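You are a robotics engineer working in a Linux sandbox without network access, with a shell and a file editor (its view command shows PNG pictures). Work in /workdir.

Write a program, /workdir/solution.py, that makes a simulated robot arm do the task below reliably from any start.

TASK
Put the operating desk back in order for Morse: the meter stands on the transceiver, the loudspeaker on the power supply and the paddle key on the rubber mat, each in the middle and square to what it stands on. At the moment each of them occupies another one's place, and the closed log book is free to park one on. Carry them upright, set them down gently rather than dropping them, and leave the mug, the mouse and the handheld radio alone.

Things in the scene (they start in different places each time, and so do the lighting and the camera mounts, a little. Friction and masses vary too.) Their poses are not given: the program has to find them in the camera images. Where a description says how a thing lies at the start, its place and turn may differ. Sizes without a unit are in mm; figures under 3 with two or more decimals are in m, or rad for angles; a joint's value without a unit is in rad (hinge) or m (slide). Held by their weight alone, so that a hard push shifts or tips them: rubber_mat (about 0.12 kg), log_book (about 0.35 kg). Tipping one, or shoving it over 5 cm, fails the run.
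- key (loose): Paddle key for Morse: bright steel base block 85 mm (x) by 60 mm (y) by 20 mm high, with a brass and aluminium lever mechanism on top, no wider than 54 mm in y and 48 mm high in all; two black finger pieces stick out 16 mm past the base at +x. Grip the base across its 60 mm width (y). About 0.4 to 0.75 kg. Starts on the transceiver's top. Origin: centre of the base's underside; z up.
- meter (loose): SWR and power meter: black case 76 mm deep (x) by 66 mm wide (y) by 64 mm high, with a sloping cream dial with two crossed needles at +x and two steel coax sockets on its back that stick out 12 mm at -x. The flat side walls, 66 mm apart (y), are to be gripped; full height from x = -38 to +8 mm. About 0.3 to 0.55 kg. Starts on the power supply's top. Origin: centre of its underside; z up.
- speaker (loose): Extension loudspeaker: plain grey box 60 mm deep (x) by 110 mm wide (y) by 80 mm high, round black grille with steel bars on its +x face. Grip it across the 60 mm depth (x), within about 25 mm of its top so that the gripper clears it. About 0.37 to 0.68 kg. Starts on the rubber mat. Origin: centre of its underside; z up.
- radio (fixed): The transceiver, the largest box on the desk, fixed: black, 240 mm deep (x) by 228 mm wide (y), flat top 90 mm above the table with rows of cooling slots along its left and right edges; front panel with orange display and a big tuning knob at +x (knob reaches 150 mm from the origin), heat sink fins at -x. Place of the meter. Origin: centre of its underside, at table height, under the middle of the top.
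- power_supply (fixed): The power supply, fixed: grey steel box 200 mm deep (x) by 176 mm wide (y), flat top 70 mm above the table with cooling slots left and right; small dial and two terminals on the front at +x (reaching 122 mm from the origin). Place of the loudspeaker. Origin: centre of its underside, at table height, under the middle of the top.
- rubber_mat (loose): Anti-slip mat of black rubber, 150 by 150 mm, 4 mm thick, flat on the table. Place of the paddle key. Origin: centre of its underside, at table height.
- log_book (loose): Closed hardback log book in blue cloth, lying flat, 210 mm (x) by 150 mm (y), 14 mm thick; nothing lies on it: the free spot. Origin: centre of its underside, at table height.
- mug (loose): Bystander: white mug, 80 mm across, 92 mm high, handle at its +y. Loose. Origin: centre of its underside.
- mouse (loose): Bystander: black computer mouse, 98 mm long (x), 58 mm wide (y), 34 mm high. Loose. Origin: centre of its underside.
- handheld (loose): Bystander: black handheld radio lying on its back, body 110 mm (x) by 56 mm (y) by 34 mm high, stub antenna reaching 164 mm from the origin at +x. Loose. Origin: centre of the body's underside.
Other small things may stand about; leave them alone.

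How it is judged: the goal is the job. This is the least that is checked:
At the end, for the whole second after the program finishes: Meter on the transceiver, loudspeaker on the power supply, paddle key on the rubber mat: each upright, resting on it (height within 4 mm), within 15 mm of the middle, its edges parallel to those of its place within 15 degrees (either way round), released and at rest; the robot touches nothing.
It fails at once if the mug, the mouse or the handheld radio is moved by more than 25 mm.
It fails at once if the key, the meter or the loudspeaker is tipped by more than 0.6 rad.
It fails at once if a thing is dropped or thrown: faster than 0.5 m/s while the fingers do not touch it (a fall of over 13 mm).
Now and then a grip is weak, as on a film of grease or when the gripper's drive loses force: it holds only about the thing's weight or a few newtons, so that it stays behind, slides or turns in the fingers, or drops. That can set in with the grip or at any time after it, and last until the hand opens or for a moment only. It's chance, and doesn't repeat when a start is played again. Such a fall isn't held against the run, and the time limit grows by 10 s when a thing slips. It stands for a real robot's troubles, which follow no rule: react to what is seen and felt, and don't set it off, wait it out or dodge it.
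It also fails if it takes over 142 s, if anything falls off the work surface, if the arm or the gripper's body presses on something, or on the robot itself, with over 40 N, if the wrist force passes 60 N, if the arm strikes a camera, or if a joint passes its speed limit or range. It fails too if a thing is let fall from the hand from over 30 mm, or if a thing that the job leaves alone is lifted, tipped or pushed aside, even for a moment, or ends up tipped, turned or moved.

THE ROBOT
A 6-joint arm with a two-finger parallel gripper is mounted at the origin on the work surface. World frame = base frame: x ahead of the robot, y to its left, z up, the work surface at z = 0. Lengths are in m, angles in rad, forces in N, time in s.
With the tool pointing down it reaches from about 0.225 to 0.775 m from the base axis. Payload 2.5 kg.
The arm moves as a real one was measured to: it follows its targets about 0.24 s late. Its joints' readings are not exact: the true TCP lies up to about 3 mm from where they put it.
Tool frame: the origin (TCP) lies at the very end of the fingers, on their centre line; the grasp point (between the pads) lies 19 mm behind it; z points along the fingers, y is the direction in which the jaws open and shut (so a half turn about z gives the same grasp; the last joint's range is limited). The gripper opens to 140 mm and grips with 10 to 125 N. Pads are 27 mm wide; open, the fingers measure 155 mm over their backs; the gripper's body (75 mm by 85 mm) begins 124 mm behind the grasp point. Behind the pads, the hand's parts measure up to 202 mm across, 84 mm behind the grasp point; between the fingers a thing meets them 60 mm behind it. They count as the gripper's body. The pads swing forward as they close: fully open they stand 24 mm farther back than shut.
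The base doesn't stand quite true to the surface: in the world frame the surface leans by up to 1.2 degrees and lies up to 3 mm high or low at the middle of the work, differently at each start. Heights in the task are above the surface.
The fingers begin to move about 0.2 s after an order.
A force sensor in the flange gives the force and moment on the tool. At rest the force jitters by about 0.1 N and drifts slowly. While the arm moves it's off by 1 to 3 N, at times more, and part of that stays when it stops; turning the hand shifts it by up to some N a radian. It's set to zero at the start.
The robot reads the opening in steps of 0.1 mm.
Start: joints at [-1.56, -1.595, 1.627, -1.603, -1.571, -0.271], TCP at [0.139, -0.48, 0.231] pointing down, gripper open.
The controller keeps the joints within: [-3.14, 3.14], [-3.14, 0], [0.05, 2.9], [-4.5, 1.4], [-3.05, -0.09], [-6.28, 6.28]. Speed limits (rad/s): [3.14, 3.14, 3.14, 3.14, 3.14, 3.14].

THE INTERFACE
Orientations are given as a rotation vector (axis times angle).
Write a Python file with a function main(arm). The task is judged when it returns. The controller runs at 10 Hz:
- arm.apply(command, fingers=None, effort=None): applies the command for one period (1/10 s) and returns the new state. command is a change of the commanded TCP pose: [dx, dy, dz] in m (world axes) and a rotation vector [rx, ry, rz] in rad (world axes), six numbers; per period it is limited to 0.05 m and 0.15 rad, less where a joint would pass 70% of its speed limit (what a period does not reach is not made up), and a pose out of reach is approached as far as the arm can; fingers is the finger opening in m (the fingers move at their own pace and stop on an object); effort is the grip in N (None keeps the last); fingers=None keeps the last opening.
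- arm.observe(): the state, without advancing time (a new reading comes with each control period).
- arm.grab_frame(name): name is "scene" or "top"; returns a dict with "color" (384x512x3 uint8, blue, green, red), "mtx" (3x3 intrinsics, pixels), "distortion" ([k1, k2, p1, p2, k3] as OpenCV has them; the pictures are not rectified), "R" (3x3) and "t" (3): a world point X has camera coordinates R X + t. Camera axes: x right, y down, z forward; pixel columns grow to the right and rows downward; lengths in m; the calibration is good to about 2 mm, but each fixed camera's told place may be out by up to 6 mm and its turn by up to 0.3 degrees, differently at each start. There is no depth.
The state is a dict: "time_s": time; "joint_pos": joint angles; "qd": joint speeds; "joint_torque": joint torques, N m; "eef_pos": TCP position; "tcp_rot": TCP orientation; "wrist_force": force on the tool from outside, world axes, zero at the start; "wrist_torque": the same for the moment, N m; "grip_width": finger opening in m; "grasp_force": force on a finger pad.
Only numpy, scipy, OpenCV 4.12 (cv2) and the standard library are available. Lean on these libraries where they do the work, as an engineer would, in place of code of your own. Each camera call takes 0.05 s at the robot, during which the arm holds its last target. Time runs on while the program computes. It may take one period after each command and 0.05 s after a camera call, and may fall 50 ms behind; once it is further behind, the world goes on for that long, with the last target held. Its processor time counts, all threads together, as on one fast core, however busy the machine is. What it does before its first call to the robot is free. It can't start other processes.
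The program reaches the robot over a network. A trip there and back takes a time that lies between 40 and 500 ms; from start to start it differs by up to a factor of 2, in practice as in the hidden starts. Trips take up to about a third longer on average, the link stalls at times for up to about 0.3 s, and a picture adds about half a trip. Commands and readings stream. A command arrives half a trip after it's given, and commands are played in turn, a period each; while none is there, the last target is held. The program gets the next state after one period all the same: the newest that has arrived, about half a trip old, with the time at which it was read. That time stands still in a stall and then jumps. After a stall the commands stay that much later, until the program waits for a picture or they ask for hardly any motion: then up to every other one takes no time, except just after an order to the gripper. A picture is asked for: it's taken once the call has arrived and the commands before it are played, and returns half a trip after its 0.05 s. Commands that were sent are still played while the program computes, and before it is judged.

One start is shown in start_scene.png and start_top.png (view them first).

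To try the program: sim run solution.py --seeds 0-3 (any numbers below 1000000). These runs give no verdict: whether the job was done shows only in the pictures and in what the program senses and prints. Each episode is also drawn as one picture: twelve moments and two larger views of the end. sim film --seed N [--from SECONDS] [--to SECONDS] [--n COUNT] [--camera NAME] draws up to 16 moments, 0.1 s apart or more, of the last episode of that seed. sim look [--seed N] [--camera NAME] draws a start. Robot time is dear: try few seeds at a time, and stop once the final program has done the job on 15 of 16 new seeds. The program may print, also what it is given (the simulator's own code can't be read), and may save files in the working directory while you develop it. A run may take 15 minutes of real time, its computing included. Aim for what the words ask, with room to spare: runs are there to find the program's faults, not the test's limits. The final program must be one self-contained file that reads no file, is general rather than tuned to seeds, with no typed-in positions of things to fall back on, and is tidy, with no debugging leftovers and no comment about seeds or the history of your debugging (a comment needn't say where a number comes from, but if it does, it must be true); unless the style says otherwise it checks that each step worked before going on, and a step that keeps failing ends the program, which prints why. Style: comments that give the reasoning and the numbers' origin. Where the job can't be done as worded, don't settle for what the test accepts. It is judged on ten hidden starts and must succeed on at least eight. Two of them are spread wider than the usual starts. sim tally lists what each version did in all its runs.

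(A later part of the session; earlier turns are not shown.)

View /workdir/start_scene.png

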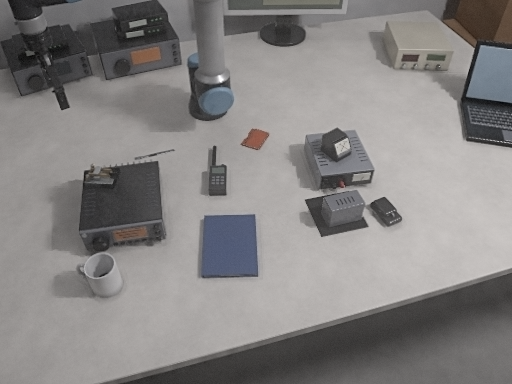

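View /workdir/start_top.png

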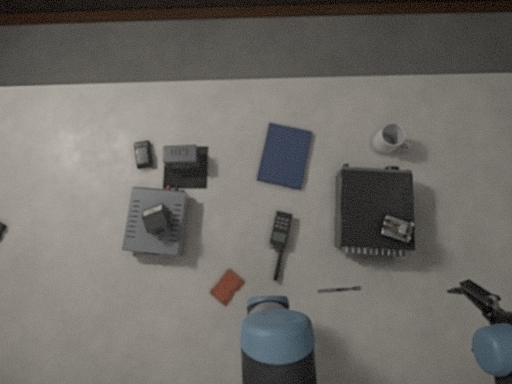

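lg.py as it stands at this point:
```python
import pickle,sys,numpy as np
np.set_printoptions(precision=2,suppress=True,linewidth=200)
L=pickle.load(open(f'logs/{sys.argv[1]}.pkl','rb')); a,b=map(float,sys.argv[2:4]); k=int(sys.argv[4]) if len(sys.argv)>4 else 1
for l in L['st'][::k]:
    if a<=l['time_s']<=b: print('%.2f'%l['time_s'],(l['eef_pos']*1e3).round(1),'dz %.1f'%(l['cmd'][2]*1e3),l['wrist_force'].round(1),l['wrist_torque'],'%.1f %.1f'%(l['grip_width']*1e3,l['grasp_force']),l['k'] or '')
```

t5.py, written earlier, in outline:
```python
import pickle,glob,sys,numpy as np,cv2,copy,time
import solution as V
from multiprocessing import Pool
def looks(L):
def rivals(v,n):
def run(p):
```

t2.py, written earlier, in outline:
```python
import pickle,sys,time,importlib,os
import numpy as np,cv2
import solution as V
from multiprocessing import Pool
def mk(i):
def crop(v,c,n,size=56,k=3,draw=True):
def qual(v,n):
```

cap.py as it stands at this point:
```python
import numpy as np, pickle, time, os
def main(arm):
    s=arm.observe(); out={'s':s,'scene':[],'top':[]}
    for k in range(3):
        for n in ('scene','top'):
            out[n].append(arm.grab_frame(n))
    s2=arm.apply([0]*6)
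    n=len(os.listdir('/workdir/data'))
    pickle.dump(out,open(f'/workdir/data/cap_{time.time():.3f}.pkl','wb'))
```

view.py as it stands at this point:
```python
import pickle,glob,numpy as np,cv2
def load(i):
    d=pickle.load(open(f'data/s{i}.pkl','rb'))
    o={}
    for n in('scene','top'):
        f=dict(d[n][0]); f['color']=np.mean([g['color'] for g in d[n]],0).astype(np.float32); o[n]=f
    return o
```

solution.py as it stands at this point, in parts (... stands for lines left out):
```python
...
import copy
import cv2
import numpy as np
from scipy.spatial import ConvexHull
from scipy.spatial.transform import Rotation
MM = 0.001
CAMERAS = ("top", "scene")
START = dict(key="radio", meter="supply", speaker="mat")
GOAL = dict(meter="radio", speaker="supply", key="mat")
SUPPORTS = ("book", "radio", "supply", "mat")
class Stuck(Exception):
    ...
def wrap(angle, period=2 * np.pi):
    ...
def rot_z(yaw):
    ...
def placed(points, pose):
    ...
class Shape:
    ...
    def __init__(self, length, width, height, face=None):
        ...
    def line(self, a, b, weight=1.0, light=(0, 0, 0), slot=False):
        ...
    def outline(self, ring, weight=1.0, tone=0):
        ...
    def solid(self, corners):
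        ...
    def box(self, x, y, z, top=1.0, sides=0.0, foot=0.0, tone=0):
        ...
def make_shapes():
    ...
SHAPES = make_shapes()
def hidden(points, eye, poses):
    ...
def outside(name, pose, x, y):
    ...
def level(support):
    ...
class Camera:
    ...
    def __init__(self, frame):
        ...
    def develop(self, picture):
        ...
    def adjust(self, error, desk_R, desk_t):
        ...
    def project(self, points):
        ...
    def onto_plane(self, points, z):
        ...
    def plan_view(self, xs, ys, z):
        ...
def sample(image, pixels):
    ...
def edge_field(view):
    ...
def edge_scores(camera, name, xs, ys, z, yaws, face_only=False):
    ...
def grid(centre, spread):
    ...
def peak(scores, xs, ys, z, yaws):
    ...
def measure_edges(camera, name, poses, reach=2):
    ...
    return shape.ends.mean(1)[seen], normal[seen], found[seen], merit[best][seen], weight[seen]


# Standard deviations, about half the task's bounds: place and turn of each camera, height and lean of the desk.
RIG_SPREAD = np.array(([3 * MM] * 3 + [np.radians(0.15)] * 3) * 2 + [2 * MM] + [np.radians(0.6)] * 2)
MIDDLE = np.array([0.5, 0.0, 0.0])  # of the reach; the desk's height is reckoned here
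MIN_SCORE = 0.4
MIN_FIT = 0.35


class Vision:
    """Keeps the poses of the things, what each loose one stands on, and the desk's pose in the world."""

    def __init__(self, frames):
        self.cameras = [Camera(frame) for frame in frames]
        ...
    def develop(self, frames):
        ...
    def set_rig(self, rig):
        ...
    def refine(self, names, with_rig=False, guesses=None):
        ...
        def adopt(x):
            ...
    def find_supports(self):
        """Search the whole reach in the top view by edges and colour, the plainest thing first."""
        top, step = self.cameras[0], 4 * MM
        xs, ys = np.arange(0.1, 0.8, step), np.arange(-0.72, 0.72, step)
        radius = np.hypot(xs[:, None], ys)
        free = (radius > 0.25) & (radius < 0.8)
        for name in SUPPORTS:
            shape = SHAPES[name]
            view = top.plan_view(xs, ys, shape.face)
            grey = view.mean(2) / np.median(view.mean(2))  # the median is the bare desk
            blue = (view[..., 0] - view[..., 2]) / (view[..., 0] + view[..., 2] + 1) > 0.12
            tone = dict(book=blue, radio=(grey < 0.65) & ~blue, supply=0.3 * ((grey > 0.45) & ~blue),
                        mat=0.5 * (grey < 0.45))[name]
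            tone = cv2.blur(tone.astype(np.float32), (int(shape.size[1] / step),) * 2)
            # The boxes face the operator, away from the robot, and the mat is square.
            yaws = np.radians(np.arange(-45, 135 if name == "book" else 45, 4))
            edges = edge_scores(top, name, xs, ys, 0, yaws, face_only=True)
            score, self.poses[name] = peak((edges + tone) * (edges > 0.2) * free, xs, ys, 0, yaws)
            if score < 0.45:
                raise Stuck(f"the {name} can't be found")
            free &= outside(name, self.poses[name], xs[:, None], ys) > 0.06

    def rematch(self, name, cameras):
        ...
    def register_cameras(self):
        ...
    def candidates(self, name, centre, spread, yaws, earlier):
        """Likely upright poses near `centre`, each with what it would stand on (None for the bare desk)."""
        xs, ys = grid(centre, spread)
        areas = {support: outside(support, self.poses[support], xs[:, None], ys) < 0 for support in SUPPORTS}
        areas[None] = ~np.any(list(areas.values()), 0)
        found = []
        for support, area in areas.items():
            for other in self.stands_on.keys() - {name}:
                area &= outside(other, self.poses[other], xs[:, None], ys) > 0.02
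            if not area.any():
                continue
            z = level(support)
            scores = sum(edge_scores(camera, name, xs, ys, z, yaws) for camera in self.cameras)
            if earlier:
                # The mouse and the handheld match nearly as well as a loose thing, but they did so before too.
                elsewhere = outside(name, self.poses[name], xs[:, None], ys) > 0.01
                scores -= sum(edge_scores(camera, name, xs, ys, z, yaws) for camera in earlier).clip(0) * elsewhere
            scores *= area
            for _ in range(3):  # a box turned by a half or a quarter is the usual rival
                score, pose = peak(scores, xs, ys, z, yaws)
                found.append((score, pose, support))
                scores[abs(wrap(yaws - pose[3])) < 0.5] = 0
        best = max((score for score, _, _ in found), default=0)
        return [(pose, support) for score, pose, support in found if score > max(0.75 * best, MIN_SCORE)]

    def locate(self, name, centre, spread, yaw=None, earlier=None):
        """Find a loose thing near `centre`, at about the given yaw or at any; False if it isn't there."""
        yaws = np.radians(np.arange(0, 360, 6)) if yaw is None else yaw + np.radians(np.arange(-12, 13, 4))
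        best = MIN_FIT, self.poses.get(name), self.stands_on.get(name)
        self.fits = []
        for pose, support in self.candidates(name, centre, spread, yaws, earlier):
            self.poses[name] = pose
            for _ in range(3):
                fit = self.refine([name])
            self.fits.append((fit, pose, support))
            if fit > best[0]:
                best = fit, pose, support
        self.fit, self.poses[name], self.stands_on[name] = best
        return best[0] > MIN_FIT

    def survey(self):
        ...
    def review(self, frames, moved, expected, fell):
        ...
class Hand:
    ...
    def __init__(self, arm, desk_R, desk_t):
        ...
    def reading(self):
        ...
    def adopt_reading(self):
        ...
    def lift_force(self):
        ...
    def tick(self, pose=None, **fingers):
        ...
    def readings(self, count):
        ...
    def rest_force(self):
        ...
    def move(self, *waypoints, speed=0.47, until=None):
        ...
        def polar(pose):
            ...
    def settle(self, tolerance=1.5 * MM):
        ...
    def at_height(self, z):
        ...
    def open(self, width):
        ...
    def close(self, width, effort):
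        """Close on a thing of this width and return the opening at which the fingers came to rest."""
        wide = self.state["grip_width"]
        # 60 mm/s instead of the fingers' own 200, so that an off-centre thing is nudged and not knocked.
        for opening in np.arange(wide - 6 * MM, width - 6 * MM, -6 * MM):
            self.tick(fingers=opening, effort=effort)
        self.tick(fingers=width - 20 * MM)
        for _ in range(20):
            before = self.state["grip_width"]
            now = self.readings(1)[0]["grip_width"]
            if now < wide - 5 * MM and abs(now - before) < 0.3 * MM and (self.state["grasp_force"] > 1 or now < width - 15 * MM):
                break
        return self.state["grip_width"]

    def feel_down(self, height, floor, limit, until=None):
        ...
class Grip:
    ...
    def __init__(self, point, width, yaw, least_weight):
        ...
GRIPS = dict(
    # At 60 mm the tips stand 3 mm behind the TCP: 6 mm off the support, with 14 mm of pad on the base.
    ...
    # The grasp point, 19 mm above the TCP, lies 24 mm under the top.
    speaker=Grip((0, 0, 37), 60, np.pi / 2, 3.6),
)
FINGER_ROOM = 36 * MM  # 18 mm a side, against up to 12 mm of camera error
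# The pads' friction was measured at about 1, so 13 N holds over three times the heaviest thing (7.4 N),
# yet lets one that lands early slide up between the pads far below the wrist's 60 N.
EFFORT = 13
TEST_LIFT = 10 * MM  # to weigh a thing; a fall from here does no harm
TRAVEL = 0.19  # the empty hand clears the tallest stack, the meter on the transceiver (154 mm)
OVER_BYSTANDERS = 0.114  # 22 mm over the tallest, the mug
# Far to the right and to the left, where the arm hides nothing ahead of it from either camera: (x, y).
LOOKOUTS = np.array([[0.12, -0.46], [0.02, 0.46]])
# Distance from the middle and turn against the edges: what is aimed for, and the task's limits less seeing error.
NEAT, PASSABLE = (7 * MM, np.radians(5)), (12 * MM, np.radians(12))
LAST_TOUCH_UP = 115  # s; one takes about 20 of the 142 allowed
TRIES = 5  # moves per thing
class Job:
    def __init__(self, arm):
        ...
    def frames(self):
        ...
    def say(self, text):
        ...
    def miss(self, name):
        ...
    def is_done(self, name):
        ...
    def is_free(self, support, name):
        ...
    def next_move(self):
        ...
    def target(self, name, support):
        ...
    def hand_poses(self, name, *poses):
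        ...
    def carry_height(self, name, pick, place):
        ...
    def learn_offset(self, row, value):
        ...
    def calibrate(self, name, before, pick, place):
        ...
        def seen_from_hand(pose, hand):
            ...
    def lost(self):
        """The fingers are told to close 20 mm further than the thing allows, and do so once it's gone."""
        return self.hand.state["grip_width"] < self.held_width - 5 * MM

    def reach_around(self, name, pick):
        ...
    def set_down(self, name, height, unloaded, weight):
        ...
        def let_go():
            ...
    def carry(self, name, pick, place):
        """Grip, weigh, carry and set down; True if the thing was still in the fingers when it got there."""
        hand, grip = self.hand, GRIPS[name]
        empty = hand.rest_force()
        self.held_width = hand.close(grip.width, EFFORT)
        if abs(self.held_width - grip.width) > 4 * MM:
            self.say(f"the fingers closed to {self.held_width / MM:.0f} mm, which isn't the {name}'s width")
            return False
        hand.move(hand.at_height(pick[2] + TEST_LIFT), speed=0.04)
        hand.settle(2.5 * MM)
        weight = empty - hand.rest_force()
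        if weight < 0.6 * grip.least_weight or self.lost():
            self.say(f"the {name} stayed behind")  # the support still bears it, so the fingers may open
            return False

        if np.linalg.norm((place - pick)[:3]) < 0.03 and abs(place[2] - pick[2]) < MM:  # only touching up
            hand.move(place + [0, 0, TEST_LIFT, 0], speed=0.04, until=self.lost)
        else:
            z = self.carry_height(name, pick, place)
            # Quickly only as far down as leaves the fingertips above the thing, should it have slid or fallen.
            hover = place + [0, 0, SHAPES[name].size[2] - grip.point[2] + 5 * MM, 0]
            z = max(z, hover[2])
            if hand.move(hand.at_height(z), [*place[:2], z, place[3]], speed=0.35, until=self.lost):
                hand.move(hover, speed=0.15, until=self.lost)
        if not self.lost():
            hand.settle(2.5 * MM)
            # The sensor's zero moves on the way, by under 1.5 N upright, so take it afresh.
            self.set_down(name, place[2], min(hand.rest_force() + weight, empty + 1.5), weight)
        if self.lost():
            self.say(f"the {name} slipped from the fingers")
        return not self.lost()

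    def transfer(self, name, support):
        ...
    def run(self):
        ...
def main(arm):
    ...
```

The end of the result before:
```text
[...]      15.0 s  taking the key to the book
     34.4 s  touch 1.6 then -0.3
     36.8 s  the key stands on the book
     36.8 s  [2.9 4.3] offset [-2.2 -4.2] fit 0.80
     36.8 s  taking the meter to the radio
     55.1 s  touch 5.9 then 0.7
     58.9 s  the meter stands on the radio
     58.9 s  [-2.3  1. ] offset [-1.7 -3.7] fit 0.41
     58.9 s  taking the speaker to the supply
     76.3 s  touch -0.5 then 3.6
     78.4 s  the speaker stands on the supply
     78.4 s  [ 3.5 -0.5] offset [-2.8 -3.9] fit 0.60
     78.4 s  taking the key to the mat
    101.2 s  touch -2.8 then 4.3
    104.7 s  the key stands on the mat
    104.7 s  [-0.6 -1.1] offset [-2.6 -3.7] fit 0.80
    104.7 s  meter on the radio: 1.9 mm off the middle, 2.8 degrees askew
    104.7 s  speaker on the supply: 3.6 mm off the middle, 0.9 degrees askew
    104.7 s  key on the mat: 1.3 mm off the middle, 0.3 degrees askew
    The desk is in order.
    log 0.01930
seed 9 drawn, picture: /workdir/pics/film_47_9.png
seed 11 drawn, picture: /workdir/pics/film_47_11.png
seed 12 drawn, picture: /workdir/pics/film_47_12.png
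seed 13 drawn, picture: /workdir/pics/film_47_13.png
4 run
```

```bash
cd /workdir; python3 lg.py 0.03699 8.8 10.5; echo; python3 lg.py 0.03699 21.8 23.5; echo;  python3 lg.py 0.04914 75.3 77.8; echo; python3 lg.py 0.01930 8.7 11.2
cat > t6.py <<'E'
from t5 import *
from t2 import crop
ims=[]
for tag,k,n,s in (('0.04914',3,'speaker','supply'),('0.04914',4,'speaker','supply'),('0.01930',3,'meter','radio'),('0.01024',4,'speaker','supply'),('0.02638',3,'speaker','supply')):
    K=looks(pickle.load(open(f'logs/{tag}.pkl','rb'))); v=V.Vision(K[0]); v.survey(); v.develop(K[k])
    for o in list(V.GOAL):
        if o!=n: del v.poses[o],v.stands_on[o]
    best=[]
    for d in(0,np.pi):
        u=copy.deepcopy(v); u.locate(n,v.poses[s],.03,yaw=v.poses[s][3]+d); best.append(u); print(tag,[(round(f,2),((p-v.poses[s])[:2]*1e3).round(1)) for f,p,_ in u.fits])
    u=max(best,key=lambda u:u.fit)
    ims.append(np.vstack([crop(u,c,n,64,5) for c in u.cameras]))
cv2.imwrite('a.png',np.hstack(ims))
E
python3 t6.py
```

View /workdir/a.png

```text
8.81 [687.5 169.1  89.4] dz 0.0 [-0.1  1.2 -0.1] [-0.01 -0.03  0.  ] 84.6 0.0 {'fingers': np.float64(0.07201599999999998), 'effort': 13}
8.92 [687.5 169.1  89.4] dz 0.0 [-0.4  1.  -0.2] [-0.01 -0.02  0.  ] 78.3 0.0 {'fingers': np.float64(0.06601599999999998), 'effort': 13}
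9.01 [687.5 169.1  89.4] dz 0.0 [-0.3  1.  -0.6] [-0.01 -0.03  0.  ] 72.6 0.0 {'fingers': np.float64(0.06001599999999997), 'effort': 13}
9.12 [687.4 169.   89.4] dz 0.0 [0.1 1.1 0. ] [ 0.03 -0.08 -0.  ] 66.4 0.0 {'fingers': np.float64(0.05401599999999997), 'effort': 13}
9.22 [687.4 169.   89.4] dz 0.0 [1.1 0.6 0.9] [-0.04 -0.25  0.  ] 60.4 0.0 {'fingers': 0.039999999999999994}
9.31 [687.6 169.1  89.5] dz 0.0 [-0.1  1.   0.4] [0.04 0.11 0.  ] 59.3 14.5 
9.41 [687.5 169.1  89.5] dz 0.0 [0.1 1.3 1.2] [ 0.01  0.03 -0.  ] 59.3 14.6 
9.52 [687.5 169.1  89.5] dz 1.5 [-0.3  1.2  1.3] [-0.    0.03 -0.03] 59.3 14.6 
9.61 [687.5 169.1  89.5] dz 3.5 [ 0.4  1.3 -1.3] [ 0.03 -0.18 -0.  ] 59.3 14.4 
9.71 [687.4 169.1  90.3] dz 3.5 [ 0.3  1.2 -1.5] [ 0.09 -0.17  0.01] 59.3 14.2 
9.82 [687.4 169.1  92.6] dz 1.5 [ 0.2  1.1 -1.4] [ 0.06 -0.11 -0.  ] 59.3 13.4 
9.92 [687.5 169.1  95.2] dz 0.0 [ 0.2  0.9 -1.6] [-0.01 -0.01  0.  ] 59.3 13.2 
10.01 [687.5 169.1  97.1] dz 0.0 [-0.3  1.5 -1.9] [-0.05  0.01 -0.  ] 59.2 13.2 
10.12 [687.6 169.1  98.3] dz 0.0 [-0.1  0.8 -1.6] [-0.04 -0.02  0.01] 59.2 13.2 
10.22 [687.6 169.1  98.8] dz 0.0 [-0.3  1.4 -1.7] [-0.01 -0.04  0.01] 59.2 13.2 
10.31 [687.6 169.1  99. ] dz 0.0 [ 0.3  1.1 -1.9] [ 0.03 -0.14  0.  ] 59.2 13.2 
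10.42 [687.6 169.2  99.1] dz 0.0 [ 0.3  0.9 -2. ] [ 0.03 -0.14  0.  ] 59.2 13.2 {'fingers': 0.096}

21.88 [692.3 172.3  89.3] dz 0.0 [-0.1  1.2 -0.3] [-0.02 -0.02 -0.  ] 78.1 0.0 {'fingers': np.float64(0.06001599999999997), 'effort': 13}
21.98 [692.3 172.3  89.3] dz 0.0 [-0.1  1.  -0.5] [-0.02 -0.02  0.01] 72.2 0.0 {'fingers': np.float64(0.05401599999999997), 'effort': 13}
22.08 [692.3 172.3  89.3] dz 0.0 [-0.2  1.  -0.2] [-0.01 -0.01  0.01] 66.1 0.0 {'fingers': 0.039999999999999994}
22.18 [692.3 172.3  89.3] dz 0.0 [1.5 1.8 0.7] [ 0.17 -0.27  0.01] 60.1 0.3 
22.28 [692.4 172.3  89.4] dz 0.0 [-0.2  1.1  0.9] [0.   0.04 0.  ] 59.3 14.6 
22.38 [692.4 172.3  89.4] dz 0.0 [-0.5  1.   1.1] [-0.    0.02  0.01] 59.3 14.7 
22.48 [692.4 172.3  89.4] dz 1.5 [-0.4  1.   1.2] [-0.02  0.03  0.  ] 59.3 14.7 
22.58 [692.4 172.3  89.4] dz 3.5 [0.3 0.8 1.1] [-0.01  0.01  0.  ] 59.3 14.7 
22.68 [692.3 172.3  89.5] dz 3.5 [ 0.5  1.2 -1.6] [ 0.04 -0.18  0.01] 59.3 14.4 
22.77 [692.2 172.3  90.5] dz 1.5 [ 0.4  1.4 -1.4] [ 0.09 -0.16  0.01] 59.3 14.1 
22.88 [692.3 172.4  93. ] dz 0.0 [ 0.7  1.3 -1.4] [ 0.04 -0.09 -0.  ] 59.3 13.3 
22.98 [692.3 172.3  95.6] dz 0.0 [ 0.1  1.7 -2.1] [-0.02 -0.01  0.02] 59.3 13.2 
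23.08 [692.4 172.3  97.4] dz 0.0 [ 0.   1.1 -1.3] [-0.03 -0.01  0.  ] 59.2 13.2 
23.18 [692.4 172.3  98.3] dz 0.0 [ 0.1  0.9 -1.8] [-0.   -0.03  0.01] 59.2 13.2 
23.28 [692.4 172.3  98.8] dz 0.0 [ 0.1  1.2 -1.4] [ 0.01 -0.04  0.  ] 59.2 13.2 
23.38 [692.4 172.3  99. ] dz 0.0 [ 0.5  1.5 -1.5] [ 0.04 -0.15  0.01] 59.2 13.2 
23.48 [692.4 172.4  99.1] dz 0.0 [ 0.2  1.6 -1.7] [ 0.05 -0.15  0.01] 59.2 13.2 {'fingers': 0.096}

75.38 [ 366.9 -259.4   17.3] dz 0.0 [3.  1.1 0.7] [-0.04  0.16 -0.04] 90.3 0.0 {'fingers': np.float64(0.07201599999999998), 'effort': 13}
75.48 [ 366.9 -259.4   17.3] dz 0.0 [2.8 1.1 0.3] [-0.03  0.17 -0.05] 84.3 0.0 {'fingers': np.float64(0.06601599999999998), 'effort': 13}
75.59 [ 366.9 -259.4   17.3] dz 0.0 [2.8 1.2 0.3] [-0.03  0.16 -0.05] 78.2 0.0 {'fingers': np.float64(0.06001599999999997), 'effort': 13}
75.69 [ 366.9 -259.4   17.3] dz 0.0 [2.5 1.3 0.5] [-0.03  0.16 -0.04] 72.2 0.0 {'fingers': np.float64(0.05401599999999997), 'effort': 13}
75.79 [ 366.9 -259.4   17.3] dz 0.0 [3.  1.4 0.5] [-0.03  0.16 -0.04] 66.2 0.0 {'fingers': 0.039999999999999994}
75.89 [ 366.9 -259.4   17.3] dz 0.0 [0.7 0.8 1.7] [-0.18  0.77 -0.09] 60.2 1.2 
75.99 [ 366.9 -259.5   17.5] dz 0.0 [1.7 1.9 3.5] [ 0.08  0.5  -0.05] 59.6 12.8 
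76.08 [ 366.9 -259.5   17.5] dz 0.0 [1.8 1.6 3.5] [ 0.11  0.51 -0.05] 59.6 12.9 
76.19 [ 367.  -259.5   17.4] dz 1.5 [2.  1.3 2.4] [ 0.02  0.31 -0.02] 59.3 13.9 
76.22 [ 367.  -259.5   17.4] dz 3.5 [2.1 1.4 2.2] [ 0.02  0.32 -0.02] 59.3 13.9 
76.22 [ 367.  -259.5   17.4] dz 3.5 [2.1 1.4 2.2] [ 0.02  0.32 -0.02] 59.3 13.9 
76.49 [ 366.8 -259.2   18.6] dz 1.5 [ 3.4  1.2 -2. ] [-0.02  0.12 -0.03] 59.3 13.3 
76.58 [ 366.8 -259.3   20.1] dz 0.0 [ 3.   1.  -1.7] [-0.03  0.14 -0.03] 59.3 13.3 
76.68 [ 366.8 -259.2   21.9] dz 0.0 [ 3.2  1.3 -2.3] [-0.01  0.14 -0.02] 59.3 13.3 
76.78 [ 366.8 -259.2   24. ] dz 0.0 [ 2.9  1.2 -2.1] [-0.03  0.18 -0.04] 59.3 13.3 
76.89 [ 366.7 -259.2   25.7] dz 0.0 [ 2.9  1.  -2.2] [-0.05  0.18 -0.03] 59.2 13.3 
76.98 [ 366.7 -259.2   26.5] dz 0.0 [ 2.5  1.5 -2.2] [-0.07  0.17 -0.03] 59.2 13.3 
77.08 [ 366.7 -259.2   26.9] dz 0.0 [ 2.6  1.1 -2.1] [-0.07  0.17 -0.03] 59.2 13.3 
77.18 [ 366.7 -259.2   27.1] dz 0.0 [ 2.7  1.3 -1.7] [-0.11  0.12 -0.04] 59.2 13.3 
77.29 [ 366.7 -259.2   27.1] dz 5.7 [ 2.9  1.2 -2.5] [-0.11  0.12 -0.05] 59.2 13.3 
77.38 [ 366.7 -259.2   27.2] dz 16.4 [ 3.   0.9 -2.1] [-0.14  0.1  -0.05] 59.2 13.3 
77.49 [ 366.6 -259.1   28.6] dz 24.5 [ 3.6  1.3 -2.8] [-0.03  0.08 -0.04] 59.2 13.3 
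77.58 [ 366.6 -258.9   33.6] dz 28.9 [7.7 3.8 1.1] [ 0.9  -1.63  0.  ] 55.9 3.5 
77.69 [ 366.7 -259.2   47.2] dz 28.9 [ 3.   1.1 -1.3] [-0.02  0.14 -0.06] 40.0 0.1 
77.78 [ 366.8 -259.4   64.8] dz 0.0 [ 2.9  0.4 -1.6] [-0.02  0.14 -0.03] 40.0 0.0 {'fingers': 0.096}

8.76 [696.8 132.4  92. ] dz 0.0 [ 0.7 -2.2  0.6] [-0.    0.    0.03] 90.0 0.0 {'fingers': np.float64(0.07201599999999998), 'effort': 13}
8.86 [696.8 132.4  91.9] dz 0.0 [ 0.9 -2.2  0.6] [0.01 0.01 0.03] 84.0 0.0 {'fingers': np.float64(0.06601599999999998), 'effort': 13}
8.95 [696.8 132.4  91.9] dz 0.0 [ 0.7 -2.   0.6] [0.   0.01 0.03] 78.1 0.0 {'fingers': np.float64(0.06001599999999997), 'effort': 13}
9.06 [696.8 132.4  91.9] dz 0.0 [ 0.9 -2.   0.6] [0.01 0.01 0.03] 72.1 0.0 {'fingers': np.float64(0.05401599999999997), 'effort': 13}
9.15 [696.8 132.4  92. ] dz 0.0 [ 0.9 -2.1  0.5] [0.01 0.01 0.04] 66.1 0.0 {'fingers': 0.039999999999999994}
9.26 [696.9 132.4  92.1] dz 0.0 [ 1.6 -1.5  0.6] [ 0.13 -0.23  0.03] 60.1 0.3 
9.36 [696.9 132.5  92.2] dz 0.0 [ 0.6 -2.   1.5] [0.03 0.02 0.04] 59.3 14.6 
9.46 [696.9 132.5  92.2] dz 0.0 [ 0.7 -2.2  2.2] [ 0.02 -0.01  0.08] 59.3 14.6 
9.56 [696.9 132.5  92.2] dz 1.5 [ 0.5 -2.1  2.1] [0.02 0.03 0.06] 59.3 14.6 
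9.66 [696.9 132.5  92.2] dz 3.5 [ 0.9 -2.2  0.9] [ 0.04 -0.1   0.07] 59.3 14.6 
9.76 [696.7 132.5  92.3] dz 3.5 [ 1.2 -2.2 -3. ] [ 0.03 -0.19  0.04] 59.3 14.2 
9.86 [696.6 132.5  93.6] dz 1.5 [ 1.1 -1.6 -3.1] [ 0.1  -0.1   0.03] 59.3 13.8 
9.96 [696.6 132.5  96. ] dz 0.0 [ 0.6 -2.  -3.1] [ 0.04 -0.03  0.04] 59.3 13.5 
10.06 [696.7 132.4  98.5] dz 0.0 [ 0.3 -1.7 -3.2] [-0.   -0.    0.03] 59.2 13.5 
10.16 [696.7 132.4 100.1] dz 0.0 [ 0.8 -2.1 -3.7] [-0.02 -0.01  0.04] 59.2 13.5 
10.26 [696.7 132.4 100.9] dz 0.0 [ 0.8 -1.6 -3.3] [-0.01 -0.03  0.03] 59.2 13.5 
10.35 [696.7 132.4 101.2] dz 0.0 [ 0.6 -1.6 -3.5] [ 0.   -0.04  0.03] 59.2 13.5 
10.45 [696.7 132.4 101.4] dz 0.0 [ 1.1 -1.6 -3.6] [ 0.03 -0.14  0.04] 59.2 13.5 
10.56 [696.7 132.4 101.5] dz 3.8 [ 1.4 -1.8 -3.4] [ 0.03 -0.14  0.03] 59.2 13.5 
10.66 [696.7 132.5 101.6] dz 7.5 [ 1.2 -1.9 -3.8] [-0.01 -0.23  0.02] 59.2 13.5 
10.75 [696.3 132.8 102.5] dz 3.8 [ 1.4 -2.7 -3.9] [-0.22 -0.13  0.02] 59.2 13.5 
10.86 [695.  134.6 106.1] dz 0.1 [ 1.7 -3.1 -3.4] [-0.27 -0.13  0.02] 58.8 13.5 
10.88 [694.5 135.4 107.2] dz 0.1 [ 2.1 -0.3  1.5] [ 0.82 -0.9   0.01] 57.7 12.4 
11.06 [688.  144.9 113.9] dz 0.1 [ 1.9 -2.7 -1.6] [-0.32 -0.23  0.03] 40.0 1.0 
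11.15 [682.2 152.9 115.5] dz 0.0 [ 2.3 -3.8 -1.9] [-0.39 -0.27  0.04] 40.0 1.0 {'fingers': 0.096}
0.04914 [(np.float64(0.5), array([2.8, 8.9]))]
0.04914 [(np.float64(0.5), array([2.8, 8.9]))]
0.04914 [(np.float64(0.53), array([ 3.3, 10.5]))]
0.04914 [(np.float64(0.53), array([ 3.3, 10.5]))]
0.01930 [(np.float64(0.41), array([-2.9,  1.1]))]
0.01930 [(np.float64(0.29), array([-23.9,   5.3]))]
0.01024 [(np.float64(0.55), array([ 2.3, -2.9]))]
0.01024 [(np.float64(0.55), array([ 2.3, -2.9]))]
0.02638 [(np.float64(0.63), array([ 3. , -4.5]))]
0.02638 [(np.float64(0.63), array([ 3. , -4.5]))]
```

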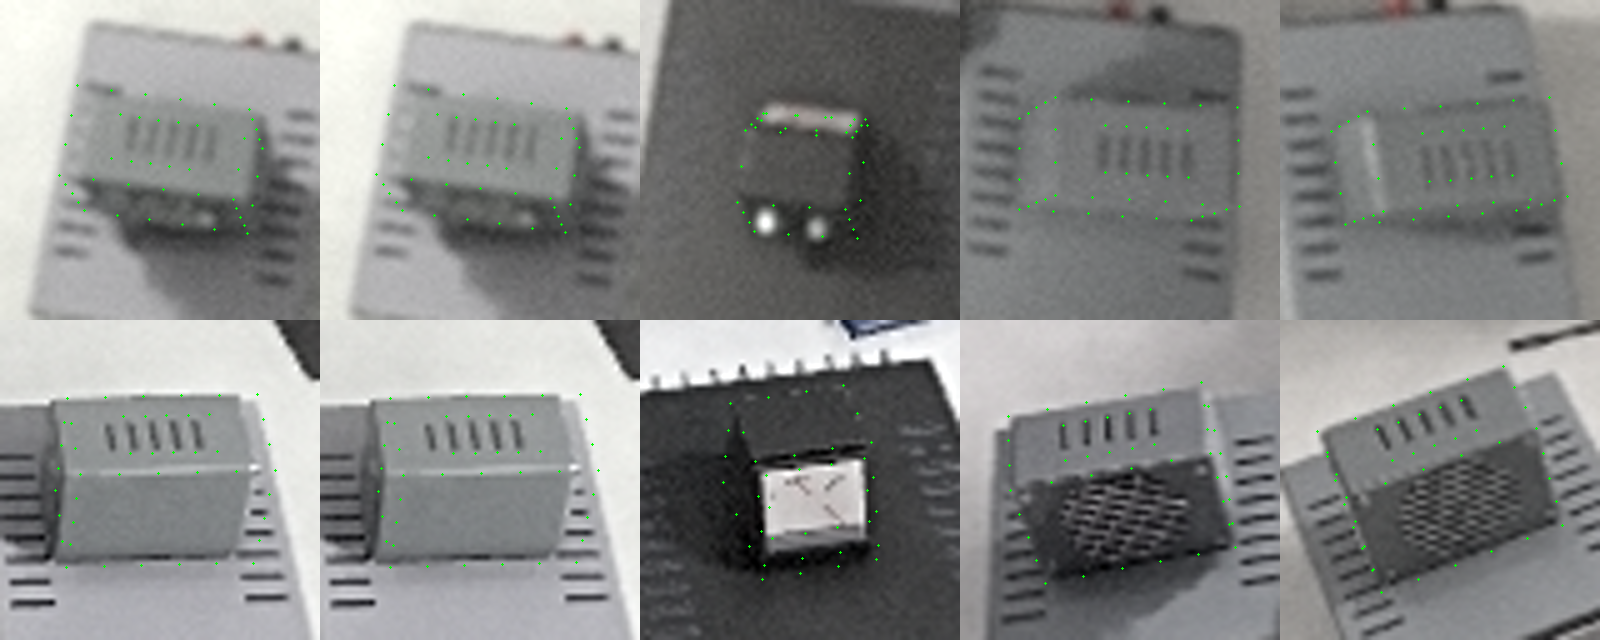

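```bash
cd /workdir; python3 - <<'E'
s=open('solution.py').read()
s=s.replace('''            for _ in range(3):  # a box turned by a half or a quarter is the usual rival
                score, pose = peak(scores, xs, ys, z, yaws)
                found.append((score, pose, support))
                scores[abs(wrap(yaws - pose[3])) < 0.5] = 0
''','''            for _ in range(6):  # the usual rivals are turned by a half, or shifted by a slot's pitch
                score, pose = peak(scores, xs, ys, z, yaws)
                found.append((score, pose, support))
                scores[np.ix_(abs(wrap(yaws - pose[3])) < 0.5, abs(xs - pose[0]) < 7 * MM, abs(ys - pose[1]) < 7 * MM)] = 0
''')
s=s.replace('''        best = MIN_FIT, self.poses.get(name), self.stands_on.get(name)
''','''        least = MIN_FIT if yaw is None else MIN_FIT_IN_PLACE
        best = least, self.poses.get(name), self.stands_on.get(name)
''').replace("return best[0] > MIN_FIT","return best[0] > least")
s=s.replace("MIN_FIT = 0.35\n","MIN_FIT, MIN_FIT_IN_PLACE = 0.35, 0.27\n")
s=s.replace("TEST_LIFT = 10 * MM  # to weigh a thing; a fall from here does no harm","TEST_LIFT = 18 * MM  # to weigh a thing; enough for the pads to leave the key's base if it stays behind\nSQUEEZE = 12 * MM  # the fingers are told to close this much further than a thing allows, and do once it's gone")
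s=s.replace('''        """The fingers are told to close 20 mm further than the thing allows, and do so once it's gone."""
''','')
s=s.replace("self.tick(fingers=width - 20 * MM)","self.tick(fingers=width - SQUEEZE)").replace("now < width - 15 * MM","now < width - SQUEEZE + MM")
s=s.replace("hand.at_height(pick[2] + TEST_LIFT), speed=0.04)","hand.at_height(pick[2] + TEST_LIFT), speed=0.05)")
s=s.replace('''        if weight < 0.6 * grip.least_weight or self.lost():
''','''        # The sensor is good to about 0.5 N over this short way; a sliding thing pulls less than it weighs.
        if weight < grip.least_weight - 1 or self.lost():
''')
s=s.replace("            if score < 0.45:","            self.fits = getattr(self, 'fits', []) + [(score, ((edges + tone) * (edges > 0.2) * free * (outside(name, self.poses[name], xs[:, None], ys) > 0)).max())]\n            if score < 0.45:")
open('solution.py','w').write(s)
E
python3 t6.py
for s in $(seq 24 63); do sim run cap.py --seeds $s >/dev/null; mv data/cap_* data/s$s.pkl; done
cat > t7.py <<'E'
from t5 import *
from t2 import crop
def one(i):
    d=pickle.load(open(f'data/s{i}.pkl','rb'))
    v=V.Vision([dict(d['top'][0],color=np.mean([f['color'] for f in d['top']],0)),d['scene'][0]]); v.find_supports(); o=[i,np.round(v.fits,2).tolist()]; v.register_cameras()
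    for n,s in V.START.items():
        v.locate(n,v.poses[s],V.SHAPES[s].size[0]/2-.01); o+=[n,round(v.fit,2),rivals(v,n)]
    for _ in range(2): v.refine(list(v.poses),with_rig=True)
    o+=[[round(float(copy.deepcopy(v).refine([n])),2) for n in V.SUPPORTS],abs(v.rig/V.RIG_SPREAD).max().round(1),list(v.stands_on.values())==['radio','supply','mat']]
    return o,v
if __name__=='__main__':
    R=Pool(4).map(one,range(64))
    for o,v in R: print(*o)
    pickle.dump([v for o,v in R],open('fits.pkl','wb'))
E
OMP_NUM_THREADS=1 python3 t7.py
```

```text
0.04914 [(np.float64(0.52), array([3.1, 9.9])), (np.float64(0.63), array([ 0.5, -0.3]))]
0.04914 [(np.float64(0.52), array([3.1, 9.9])), (np.float64(0.63), array([ 0.5, -0.3]))]
0.04914 [(np.float64(0.62), array([1. , 0.4])), (np.float64(0.61), array([ 0.6, -0.5]))]
0.04914 [(np.float64(0.62), array([1. , 0.4])), (np.float64(0.61), array([ 0.6, -0.5]))]
0.01930 [(np.float64(0.41), array([-2.5,  0.8])), (np.float64(0.42), array([-1.3,  0.5])), (np.float64(0.41), array([-1.9, -0.9])), (np.float64(0.41), array([ 0. , -1.4]))]
0.01930 [(np.float64(0.3), array([-23.9,   5.3])), (np.float64(0.34), array([-20. ,  -0.8])), (np.float64(0.33), array([-16.8,   2.1])), (np.float64(0.27), array([-20.9,  15.3])), (np.float64(0.27), array([19. , -4.7]))]
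0.01024 [(np.float64(0.55), array([ 2.3, -2.9]))]
0.01024 [(np.float64(0.55), array([ 2.3, -2.9]))]
0.02638 [(np.float64(0.63), array([ 3. , -4.5])), (np.float64(0.43), array([  8.4, -32.7]))]
0.02638 [(np.float64(0.63), array([ 3. , -4.5])), (np.float64(0.43), array([  8.4, -32.7]))]
0 [[1.76, 0.78], [1.69, 0.79], [0.67, 0.54], [1.11, 0.5]] key 0.73 0 meter 0.68 0 speaker 0.69 0 [0.73, 0.88, 0.72, 0.91] 1.6 True
1 [[1.8, 0.71], [1.55, 1.08], [0.64, 0.55], [1.19, 0.5]] key 0.76 0 meter 0.7 0 speaker 0.74 0 [0.71, 0.75, 0.68, 0.93] 1.5 True
2 [[1.77, 0.56], [1.75, 0.8], [0.66, 0.51], [1.1, 0.48]] key 0.71 0 meter 0.67 0.49 speaker 0.71 0 [0.75, 0.83, 0.73, 0.93] 1.6 True
3 [[1.77, 0.86], [1.79, 0.73], [0.67, 0.53], [1.13, 0.5]] key 0.78 0 meter 0.74 0.42 speaker 0.74 0 [0.73, 0.82, 0.74, 0.94] 2.1 True
4 [[1.81, 0.66], [1.74, 1.05], [0.63, 0.49], [1.15, 0.49]] key 0.81 0 meter 0.68 0.43 speaker 0.63 0 [0.59, 0.78, 0.73, 0.95] 1.3 True
5 [[1.85, 0.73], [1.65, 1.17], [0.64, 0.52], [1.06, 0.5]] key 0.67 0 meter 0.66 0.47 speaker 0.71 0 [0.74, 0.77, 0.7, 0.91] 1.7 True
6 [[1.7, 0.68], [1.72, 1.24], [0.64, 0.59], [1.11, 0.44]] key 0.84 0 meter 0.66 0 speaker 0.71 0 [0.75, 0.85, 0.7, 0.95] 1.4 True
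7 [[1.77, 0.6], [1.77, 1.23], [0.69, 0.53], [1.05, 0.51]] key 0.75 0 meter 0.68 0 speaker 0.65 0 [0.78, 0.82, 0.73, 0.95] 1.4 True
8 [[1.81, 0.69], [1.74, 1.05], [0.72, 0.57], [1.17, 0.48]] key 0.82 0 meter 0.66 0 speaker 0.65 0.45 [0.78, 0.81, 0.73, 0.95] 1.2 True
9 [[1.78, 0.7], [1.64, 0.88], [0.64, 0.55], [1.09, 0.48]] key 0.75 0 meter 0.66 0 speaker 0.66 0 [0.62, 0.75, 0.69, 0.95] 1.3 True
10 [[1.72, 0.57], [1.78, 0.75], [0.61, 0.56], [1.11, 0.46]] key 0.74 0 meter 0.61 0 speaker 0.71 0 [0.84, 0.88, 0.66, 0.91] 1.0 True
11 [[1.81, 0.67], [1.69, 1.15], [0.66, 0.54], [1.13, 0.6]] key 0.8 0 meter 0.72 0 speaker 0.72 0 [0.82, 0.76, 0.7, 0.94] 0.6 True
12 [[1.72, 0.69], [1.68, 1.24], [0.7, 0.5], [1.16, 0.5]] key 0.77 0 meter 0.74 0 speaker 0.72 0 [0.59, 0.73, 0.69, 0.94] 1.4 True
13 [[1.8, 0.57], [1.64, 0.78], [0.62, 0.56], [1.14, 0.46]] key 0.71 0 meter 0.66 0 speaker 0.72 0 [0.72, 0.77, 0.62, 0.94] 0.8 True
14 [[1.8, 0.74], [1.81, 0.81], [0.75, 0.56], [1.15, 0.56]] key 0.68 0 meter 0.64 0 speaker 0.73 0 [0.72, 0.88, 0.68, 0.91] 0.8 True
15 [[1.71, 0.63], [1.67, 0.7], [0.74, 0.54], [1.11, 0.47]] key 0.76 0 meter 0.68 0 speaker 0.71 0 [0.72, 0.77, 0.68, 0.94] 1.8 True
16 [[1.83, 0.71], [1.77, 0.91], [0.68, 0.51], [1.14, 0.49]] key 0.76 0 meter 0.68 0 speaker 0.76 0 [0.6, 0.82, 0.7, 0.94] 1.3 True
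17 [[1.78, 0.62], [1.44, 0.87], [0.62, 0.52], [1.13, 0.5]] key 0.79 0 meter 0.7 0.4 speaker 0.64 0.42 [0.57, 0.81, 0.66, 0.9] 1.5 True
18 [[1.79, 0.57], [1.7, 1.09], [0.68, 0.52], [1.15, 0.48]] key 0.76 0 meter 0.58 0 speaker 0.68 0 [0.68, 0.78, 0.7, 0.94] 1.2 True
19 [[1.81, 0.66], [1.73, 1.07], [0.61, 0.54], [0.93, 0.43]] key 0.81 0 meter 0.71 0 speaker 0.67 0 [0.77, 0.78, 0.68, 0.94] 0.9 True
20 [[1.72, 0.72], [1.69, 0.83], [0.63, 0.5], [1.1, 0.6]] key 0.8 0 meter 0.63 0.41 speaker 0.66 0.54 [0.71, 0.86, 0.68, 0.93] 1.3 True
21 [[1.74, 0.61], [1.72, 0.8], [0.79, 0.53], [1.14, 0.48]] key 0.75 0.48 meter 0.67 0 speaker 0.7 0.49 [0.72, 0.85, 0.71, 0.95] 1.5 True
22 [[1.78, 0.65], [1.76, 0.82], [0.67, 0.55], [1.1, 0.48]] key 0.81 0 meter 0.65 0 speaker 0.61 0.53 [0.79, 0.9, 0.66, 0.94] 0.7 True
23 [[1.84, 0.58], [1.77, 1.21], [0.84, 0.53], [1.13, 0.53]] key 0.76 0 meter 0.69 0 speaker 0.72 0 [0.69, 0.91, 0.72, 0.94] 1.3 True
24 [[1.81, 0.67], [1.56, 0.85], [0.58, 0.56], [1.09, 0.47]] key 0.83 0 meter 0.69 0 speaker 0.66 0.47 [0.75, 0.8, 0.66, 0.93] 1.4 True
25 [[1.73, 0.63], [1.7, 0.7], [0.7, 0.5], [1.0, 0.43]] key 0.7 0 meter 0.66 0 speaker 0.66 0.34 [0.71, 0.83, 0.64, 0.93] 1.7 True
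26 [[1.8, 0.64], [1.76, 1.13], [0.66, 0.55], [1.09, 0.49]] key 0.79 0 meter 0.67 0 speaker 0.69 0.45 [0.73, 0.8, 0.72, 0.95] 1.1 True
27 [[1.78, 0.72], [1.73, 1.04], [0.66, 0.53], [1.12, 0.51]] key 0.76 0 meter 0.64 0 speaker 0.8 0 [0.63, 0.85, 0.73, 0.91] 1.3 True
28 [[1.77, 0.6], [1.69, 1.03], [0.7, 0.52], [1.17, 0.49]] key 0.78 0 meter 0.7 0.4 speaker 0.71 0 [0.82, 0.85, 0.67, 0.94] 1.3 True
29 [[1.79, 0.61], [1.76, 1.02], [0.66, 0.55], [1.15, 0.53]] key 0.83 0 meter 0.67 0 speaker 0.74 0 [0.85, 0.87, 0.75, 0.95] 1.6 True
30 [[1.81, 0.73], [1.63, 0.71], [0.7, 0.63], [1.12, 0.55]] key 0.72 0 meter 0.72 0 speaker 0.71 0.5 [0.69, 0.64, 0.73, 0.94] 1.4 True
31 [[1.77, 0.59], [1.75, 0.8], [0.56, 0.53], [1.16, 0.48]] key 0.77 0 meter 0.64 0 speaker 0.71 0.53 [0.82, 0.78, 0.62, 0.95] 1.2 True
32 [[1.8, 0.68], [1.81, 1.35], [0.67, 0.52], [1.14, 0.5]] key 0.76 0 meter 0.74 0 speaker 0.68 0 [0.74, 0.81, 0.66, 0.95] 1.2 True
33 [[1.81, 0.74], [1.72, 1.09], [0.63, 0.56], [1.14, 0.45]] key 0.75 0 meter 0.63 0 speaker 0.78 0 [0.84, 0.86, 0.62, 0.94] 1.7 True
34 [[1.71, 0.66], [1.67, 0.9], [0.67, 0.56], [1.11, 0.62]] key 0.83 0 meter 0.6 0 speaker 0.63 0.49 [0.74, 0.87, 0.63, 0.9] 0.9 True
35 [[1.78, 0.6], [1.4, 0.7], [0.58, 0.44], [1.03, 0.49]] key 0.74 0.57 meter 0.7 0 speaker 0.66 0 [0.75, 0.6, 0.65, 0.94] 1.1 True
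36 [[1.78, 0.67], [1.7, 1.07], [0.76, 0.56], [1.12, 0.48]] key 0.79 0 meter 0.68 0 speaker 0.7 0 [0.74, 0.74, 0.71, 0.94] 1.2 True
37 [[1.79, 0.68], [1.78, 0.8], [0.64, 0.52], [1.13, 0.42]] key 0.72 0 meter 0.71 0 speaker 0.71 0.52 [0.68, 0.9, 0.67, 0.92] 1.8 True
38 [[1.73, 0.59], [1.6, 1.1], [0.62, 0.51], [1.13, 0.49]] key 0.81 0 meter 0.67 0 speaker 0.7 0.54 [0.67, 0.68, 0.66, 0.94] 1.9 True
39 [[1.84, 0.79], [1.81, 0.8], [0.64, 0.54], [1.15, 0.46]] key 0.77 0.59 meter 0.67 0 speaker 0.7 0 [0.72, 0.84, 0.7, 0.94] 1.7 True
40 [[1.76, 0.68], [1.54, 0.74], [0.69, 0.54], [1.09, 0.47]] key 0.78 0 meter 0.62 0 speaker 0.65 0 [0.5, 0.83, 0.71, 0.94] 1.9 True
41 [[1.69, 0.64], [1.68, 1.01], [0.68, 0.56], [1.05, 0.49]] key 0.79 0 meter 0.67 0 speaker 0.69 0.58 [0.75, 0.77, 0.7, 0.94] 1.5 True
42 [[1.63, 0.57], [1.75, 0.87], [0.68, 0.59], [0.98, 0.47]] key 0.81 0 meter 0.73 0 speaker 0.68 0.49 [0.64, 0.83, 0.69, 0.9] 0.9 True
43 [[1.81, 0.71], [1.86, 0.78], [0.62, 0.53], [1.16, 0.48]] key 0.71 0 meter 0.66 0.37 speaker 0.71 0 [0.7, 0.89, 0.7, 0.92] 0.9 True
44 [[1.78, 0.75], [1.72, 1.1], [0.77, 0.56], [1.08, 0.51]] key 0.78 0 meter 0.7 0 speaker 0.68 0 [0.77, 0.82, 0.68, 0.95] 1.1 True
45 [[1.79, 0.68], [1.75, 1.21], [0.63, 0.57], [1.12, 0.48]] key 0.78 0 meter 0.63 0 speaker 0.62 0 [0.63, 0.9, 0.65, 0.95] 1.3 True
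46 [[1.84, 0.6], [1.68, 1.01], [0.73, 0.54], [1.07, 0.5]] key 0.77 0 meter 0.66 0 speaker 0.69 0.38 [0.72, 0.75, 0.7, 0.93] 1.1 True
47 [[1.82, 0.7], [1.72, 1.13], [0.62, 0.53], [1.1, 0.52]] key 0.77 0 meter 0.61 0 speaker 0.72 0 [0.68, 0.88, 0.66, 0.92] 1.3 True
48 [[1.78, 0.77], [1.64, 0.95], [0.68, 0.63], [1.04, 0.49]] key 0.75 0 meter 0.63 0 speaker 0.68 0.46 [0.64, 0.77, 0.69, 0.95] 1.0 True
49 [[1.66, 0.54], [1.79, 0.8], [0.7, 0.53], [1.12, 0.52]] key 0.74 0 meter 0.71 0.41 speaker 0.71 0.54 [0.81, 0.81, 0.72, 0.91] 1.9 True
50 [[1.77, 0.55], [1.72, 1.01], [0.68, 0.51], [1.13, 0.51]] key 0.83 0 meter 0.69 0.48 speaker 0.68 0 [0.86, 0.77, 0.7, 0.96] 1.6 True
51 [[1.77, 0.6], [1.77, 1.06], [0.72, 0.53], [1.12, 0.51]] key 0.81 0 meter 0.64 0 speaker 0.69 0.53 [0.79, 0.91, 0.72, 0.93] 0.9 True
52 [[1.76, 0.61], [1.72, 1.06], [0.64, 0.57], [1.15, 0.47]] key 0.78 0 meter 0.7 0.38 speaker 0.67 0 [0.73, 0.87, 0.76, 0.95] 1.3 True
53 [[1.83, 0.76], [1.65, 0.89], [0.77, 0.58], [1.1, 0.44]] key 0.78 0.6 meter 0.63 0.37 speaker 0.71 0.47 [0.72, 0.68, 0.72, 0.94] 1.6 True
54 [[1.69, 0.55], [1.73, 0.72], [0.7, 0.54], [0.91, 0.48]] key 0.77 0 meter 0.67 0 speaker 0.69 0 [0.63, 0.8, 0.68, 0.92] 0.5 True
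55 [[1.78, 0.74], [1.66, 0.78], [0.7, 0.53], [1.17, 0.49]] key 0.74 0 meter 0.6 0 speaker 0.6 0 [0.73, 0.86, 0.71, 0.89] 0.9 True
56 [[1.76, 0.67], [1.6, 0.81], [0.66, 0.59], [1.18, 0.47]] key 0.78 0 meter 0.69 0.43 speaker 0.72 0.48 [0.71, 0.75, 0.71, 0.95] 0.8 True
57 [[1.79, 0.78], [1.78, 1.32], [0.67, 0.59], [1.16, 0.5]] key 0.8 0 meter 0.66 0 speaker 0.75 0.51 [0.65, 0.8, 0.68, 0.93] 0.7 True
58 [[1.58, 0.68], [1.71, 0.78], [0.76, 0.54], [1.07, 0.43]] key 0.71 0 meter 0.64 0 speaker 0.72 0 [0.75, 0.79, 0.68, 0.94] 1.1 True
59 [[1.75, 0.66], [1.73, 1.21], [0.62, 0.56], [1.12, 0.44]] key 0.77 0 meter 0.68 0 speaker 0.68 0.51 [0.87, 0.82, 0.67, 0.94] 1.2 True
60 [[1.52, 0.54], [1.71, 1.08], [0.62, 0.51], [1.07, 0.47]] key 0.78 0 meter 0.69 0.42 speaker 0.64 0 [0.75, 0.81, 0.67, 0.94] 0.7 True
61 [[1.77, 0.58], [1.73, 0.99], [0.62, 0.53], [1.1, 0.48]] key 0.82 0 meter 0.72 0.39 speaker 0.64 0 [0.83, 0.88, 0.68, 0.93] 0.8 True
62 [[1.8, 0.75], [1.74, 0.82], [0.73, 0.6], [1.11, 0.49]] key 0.75 0.55 meter 0.69 0 speaker 0.65 0 [0.74, 0.89, 0.67, 0.89] 1.7 True
63 [[1.72, 0.82], [1.81, 0.56], [0.69, 0.53], [1.08, 0.41]] key 0.82 0 meter 0.65 0 speaker 0.64 0 [0.61, 0.88, 0.67, 0.89] 1.0 True
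```

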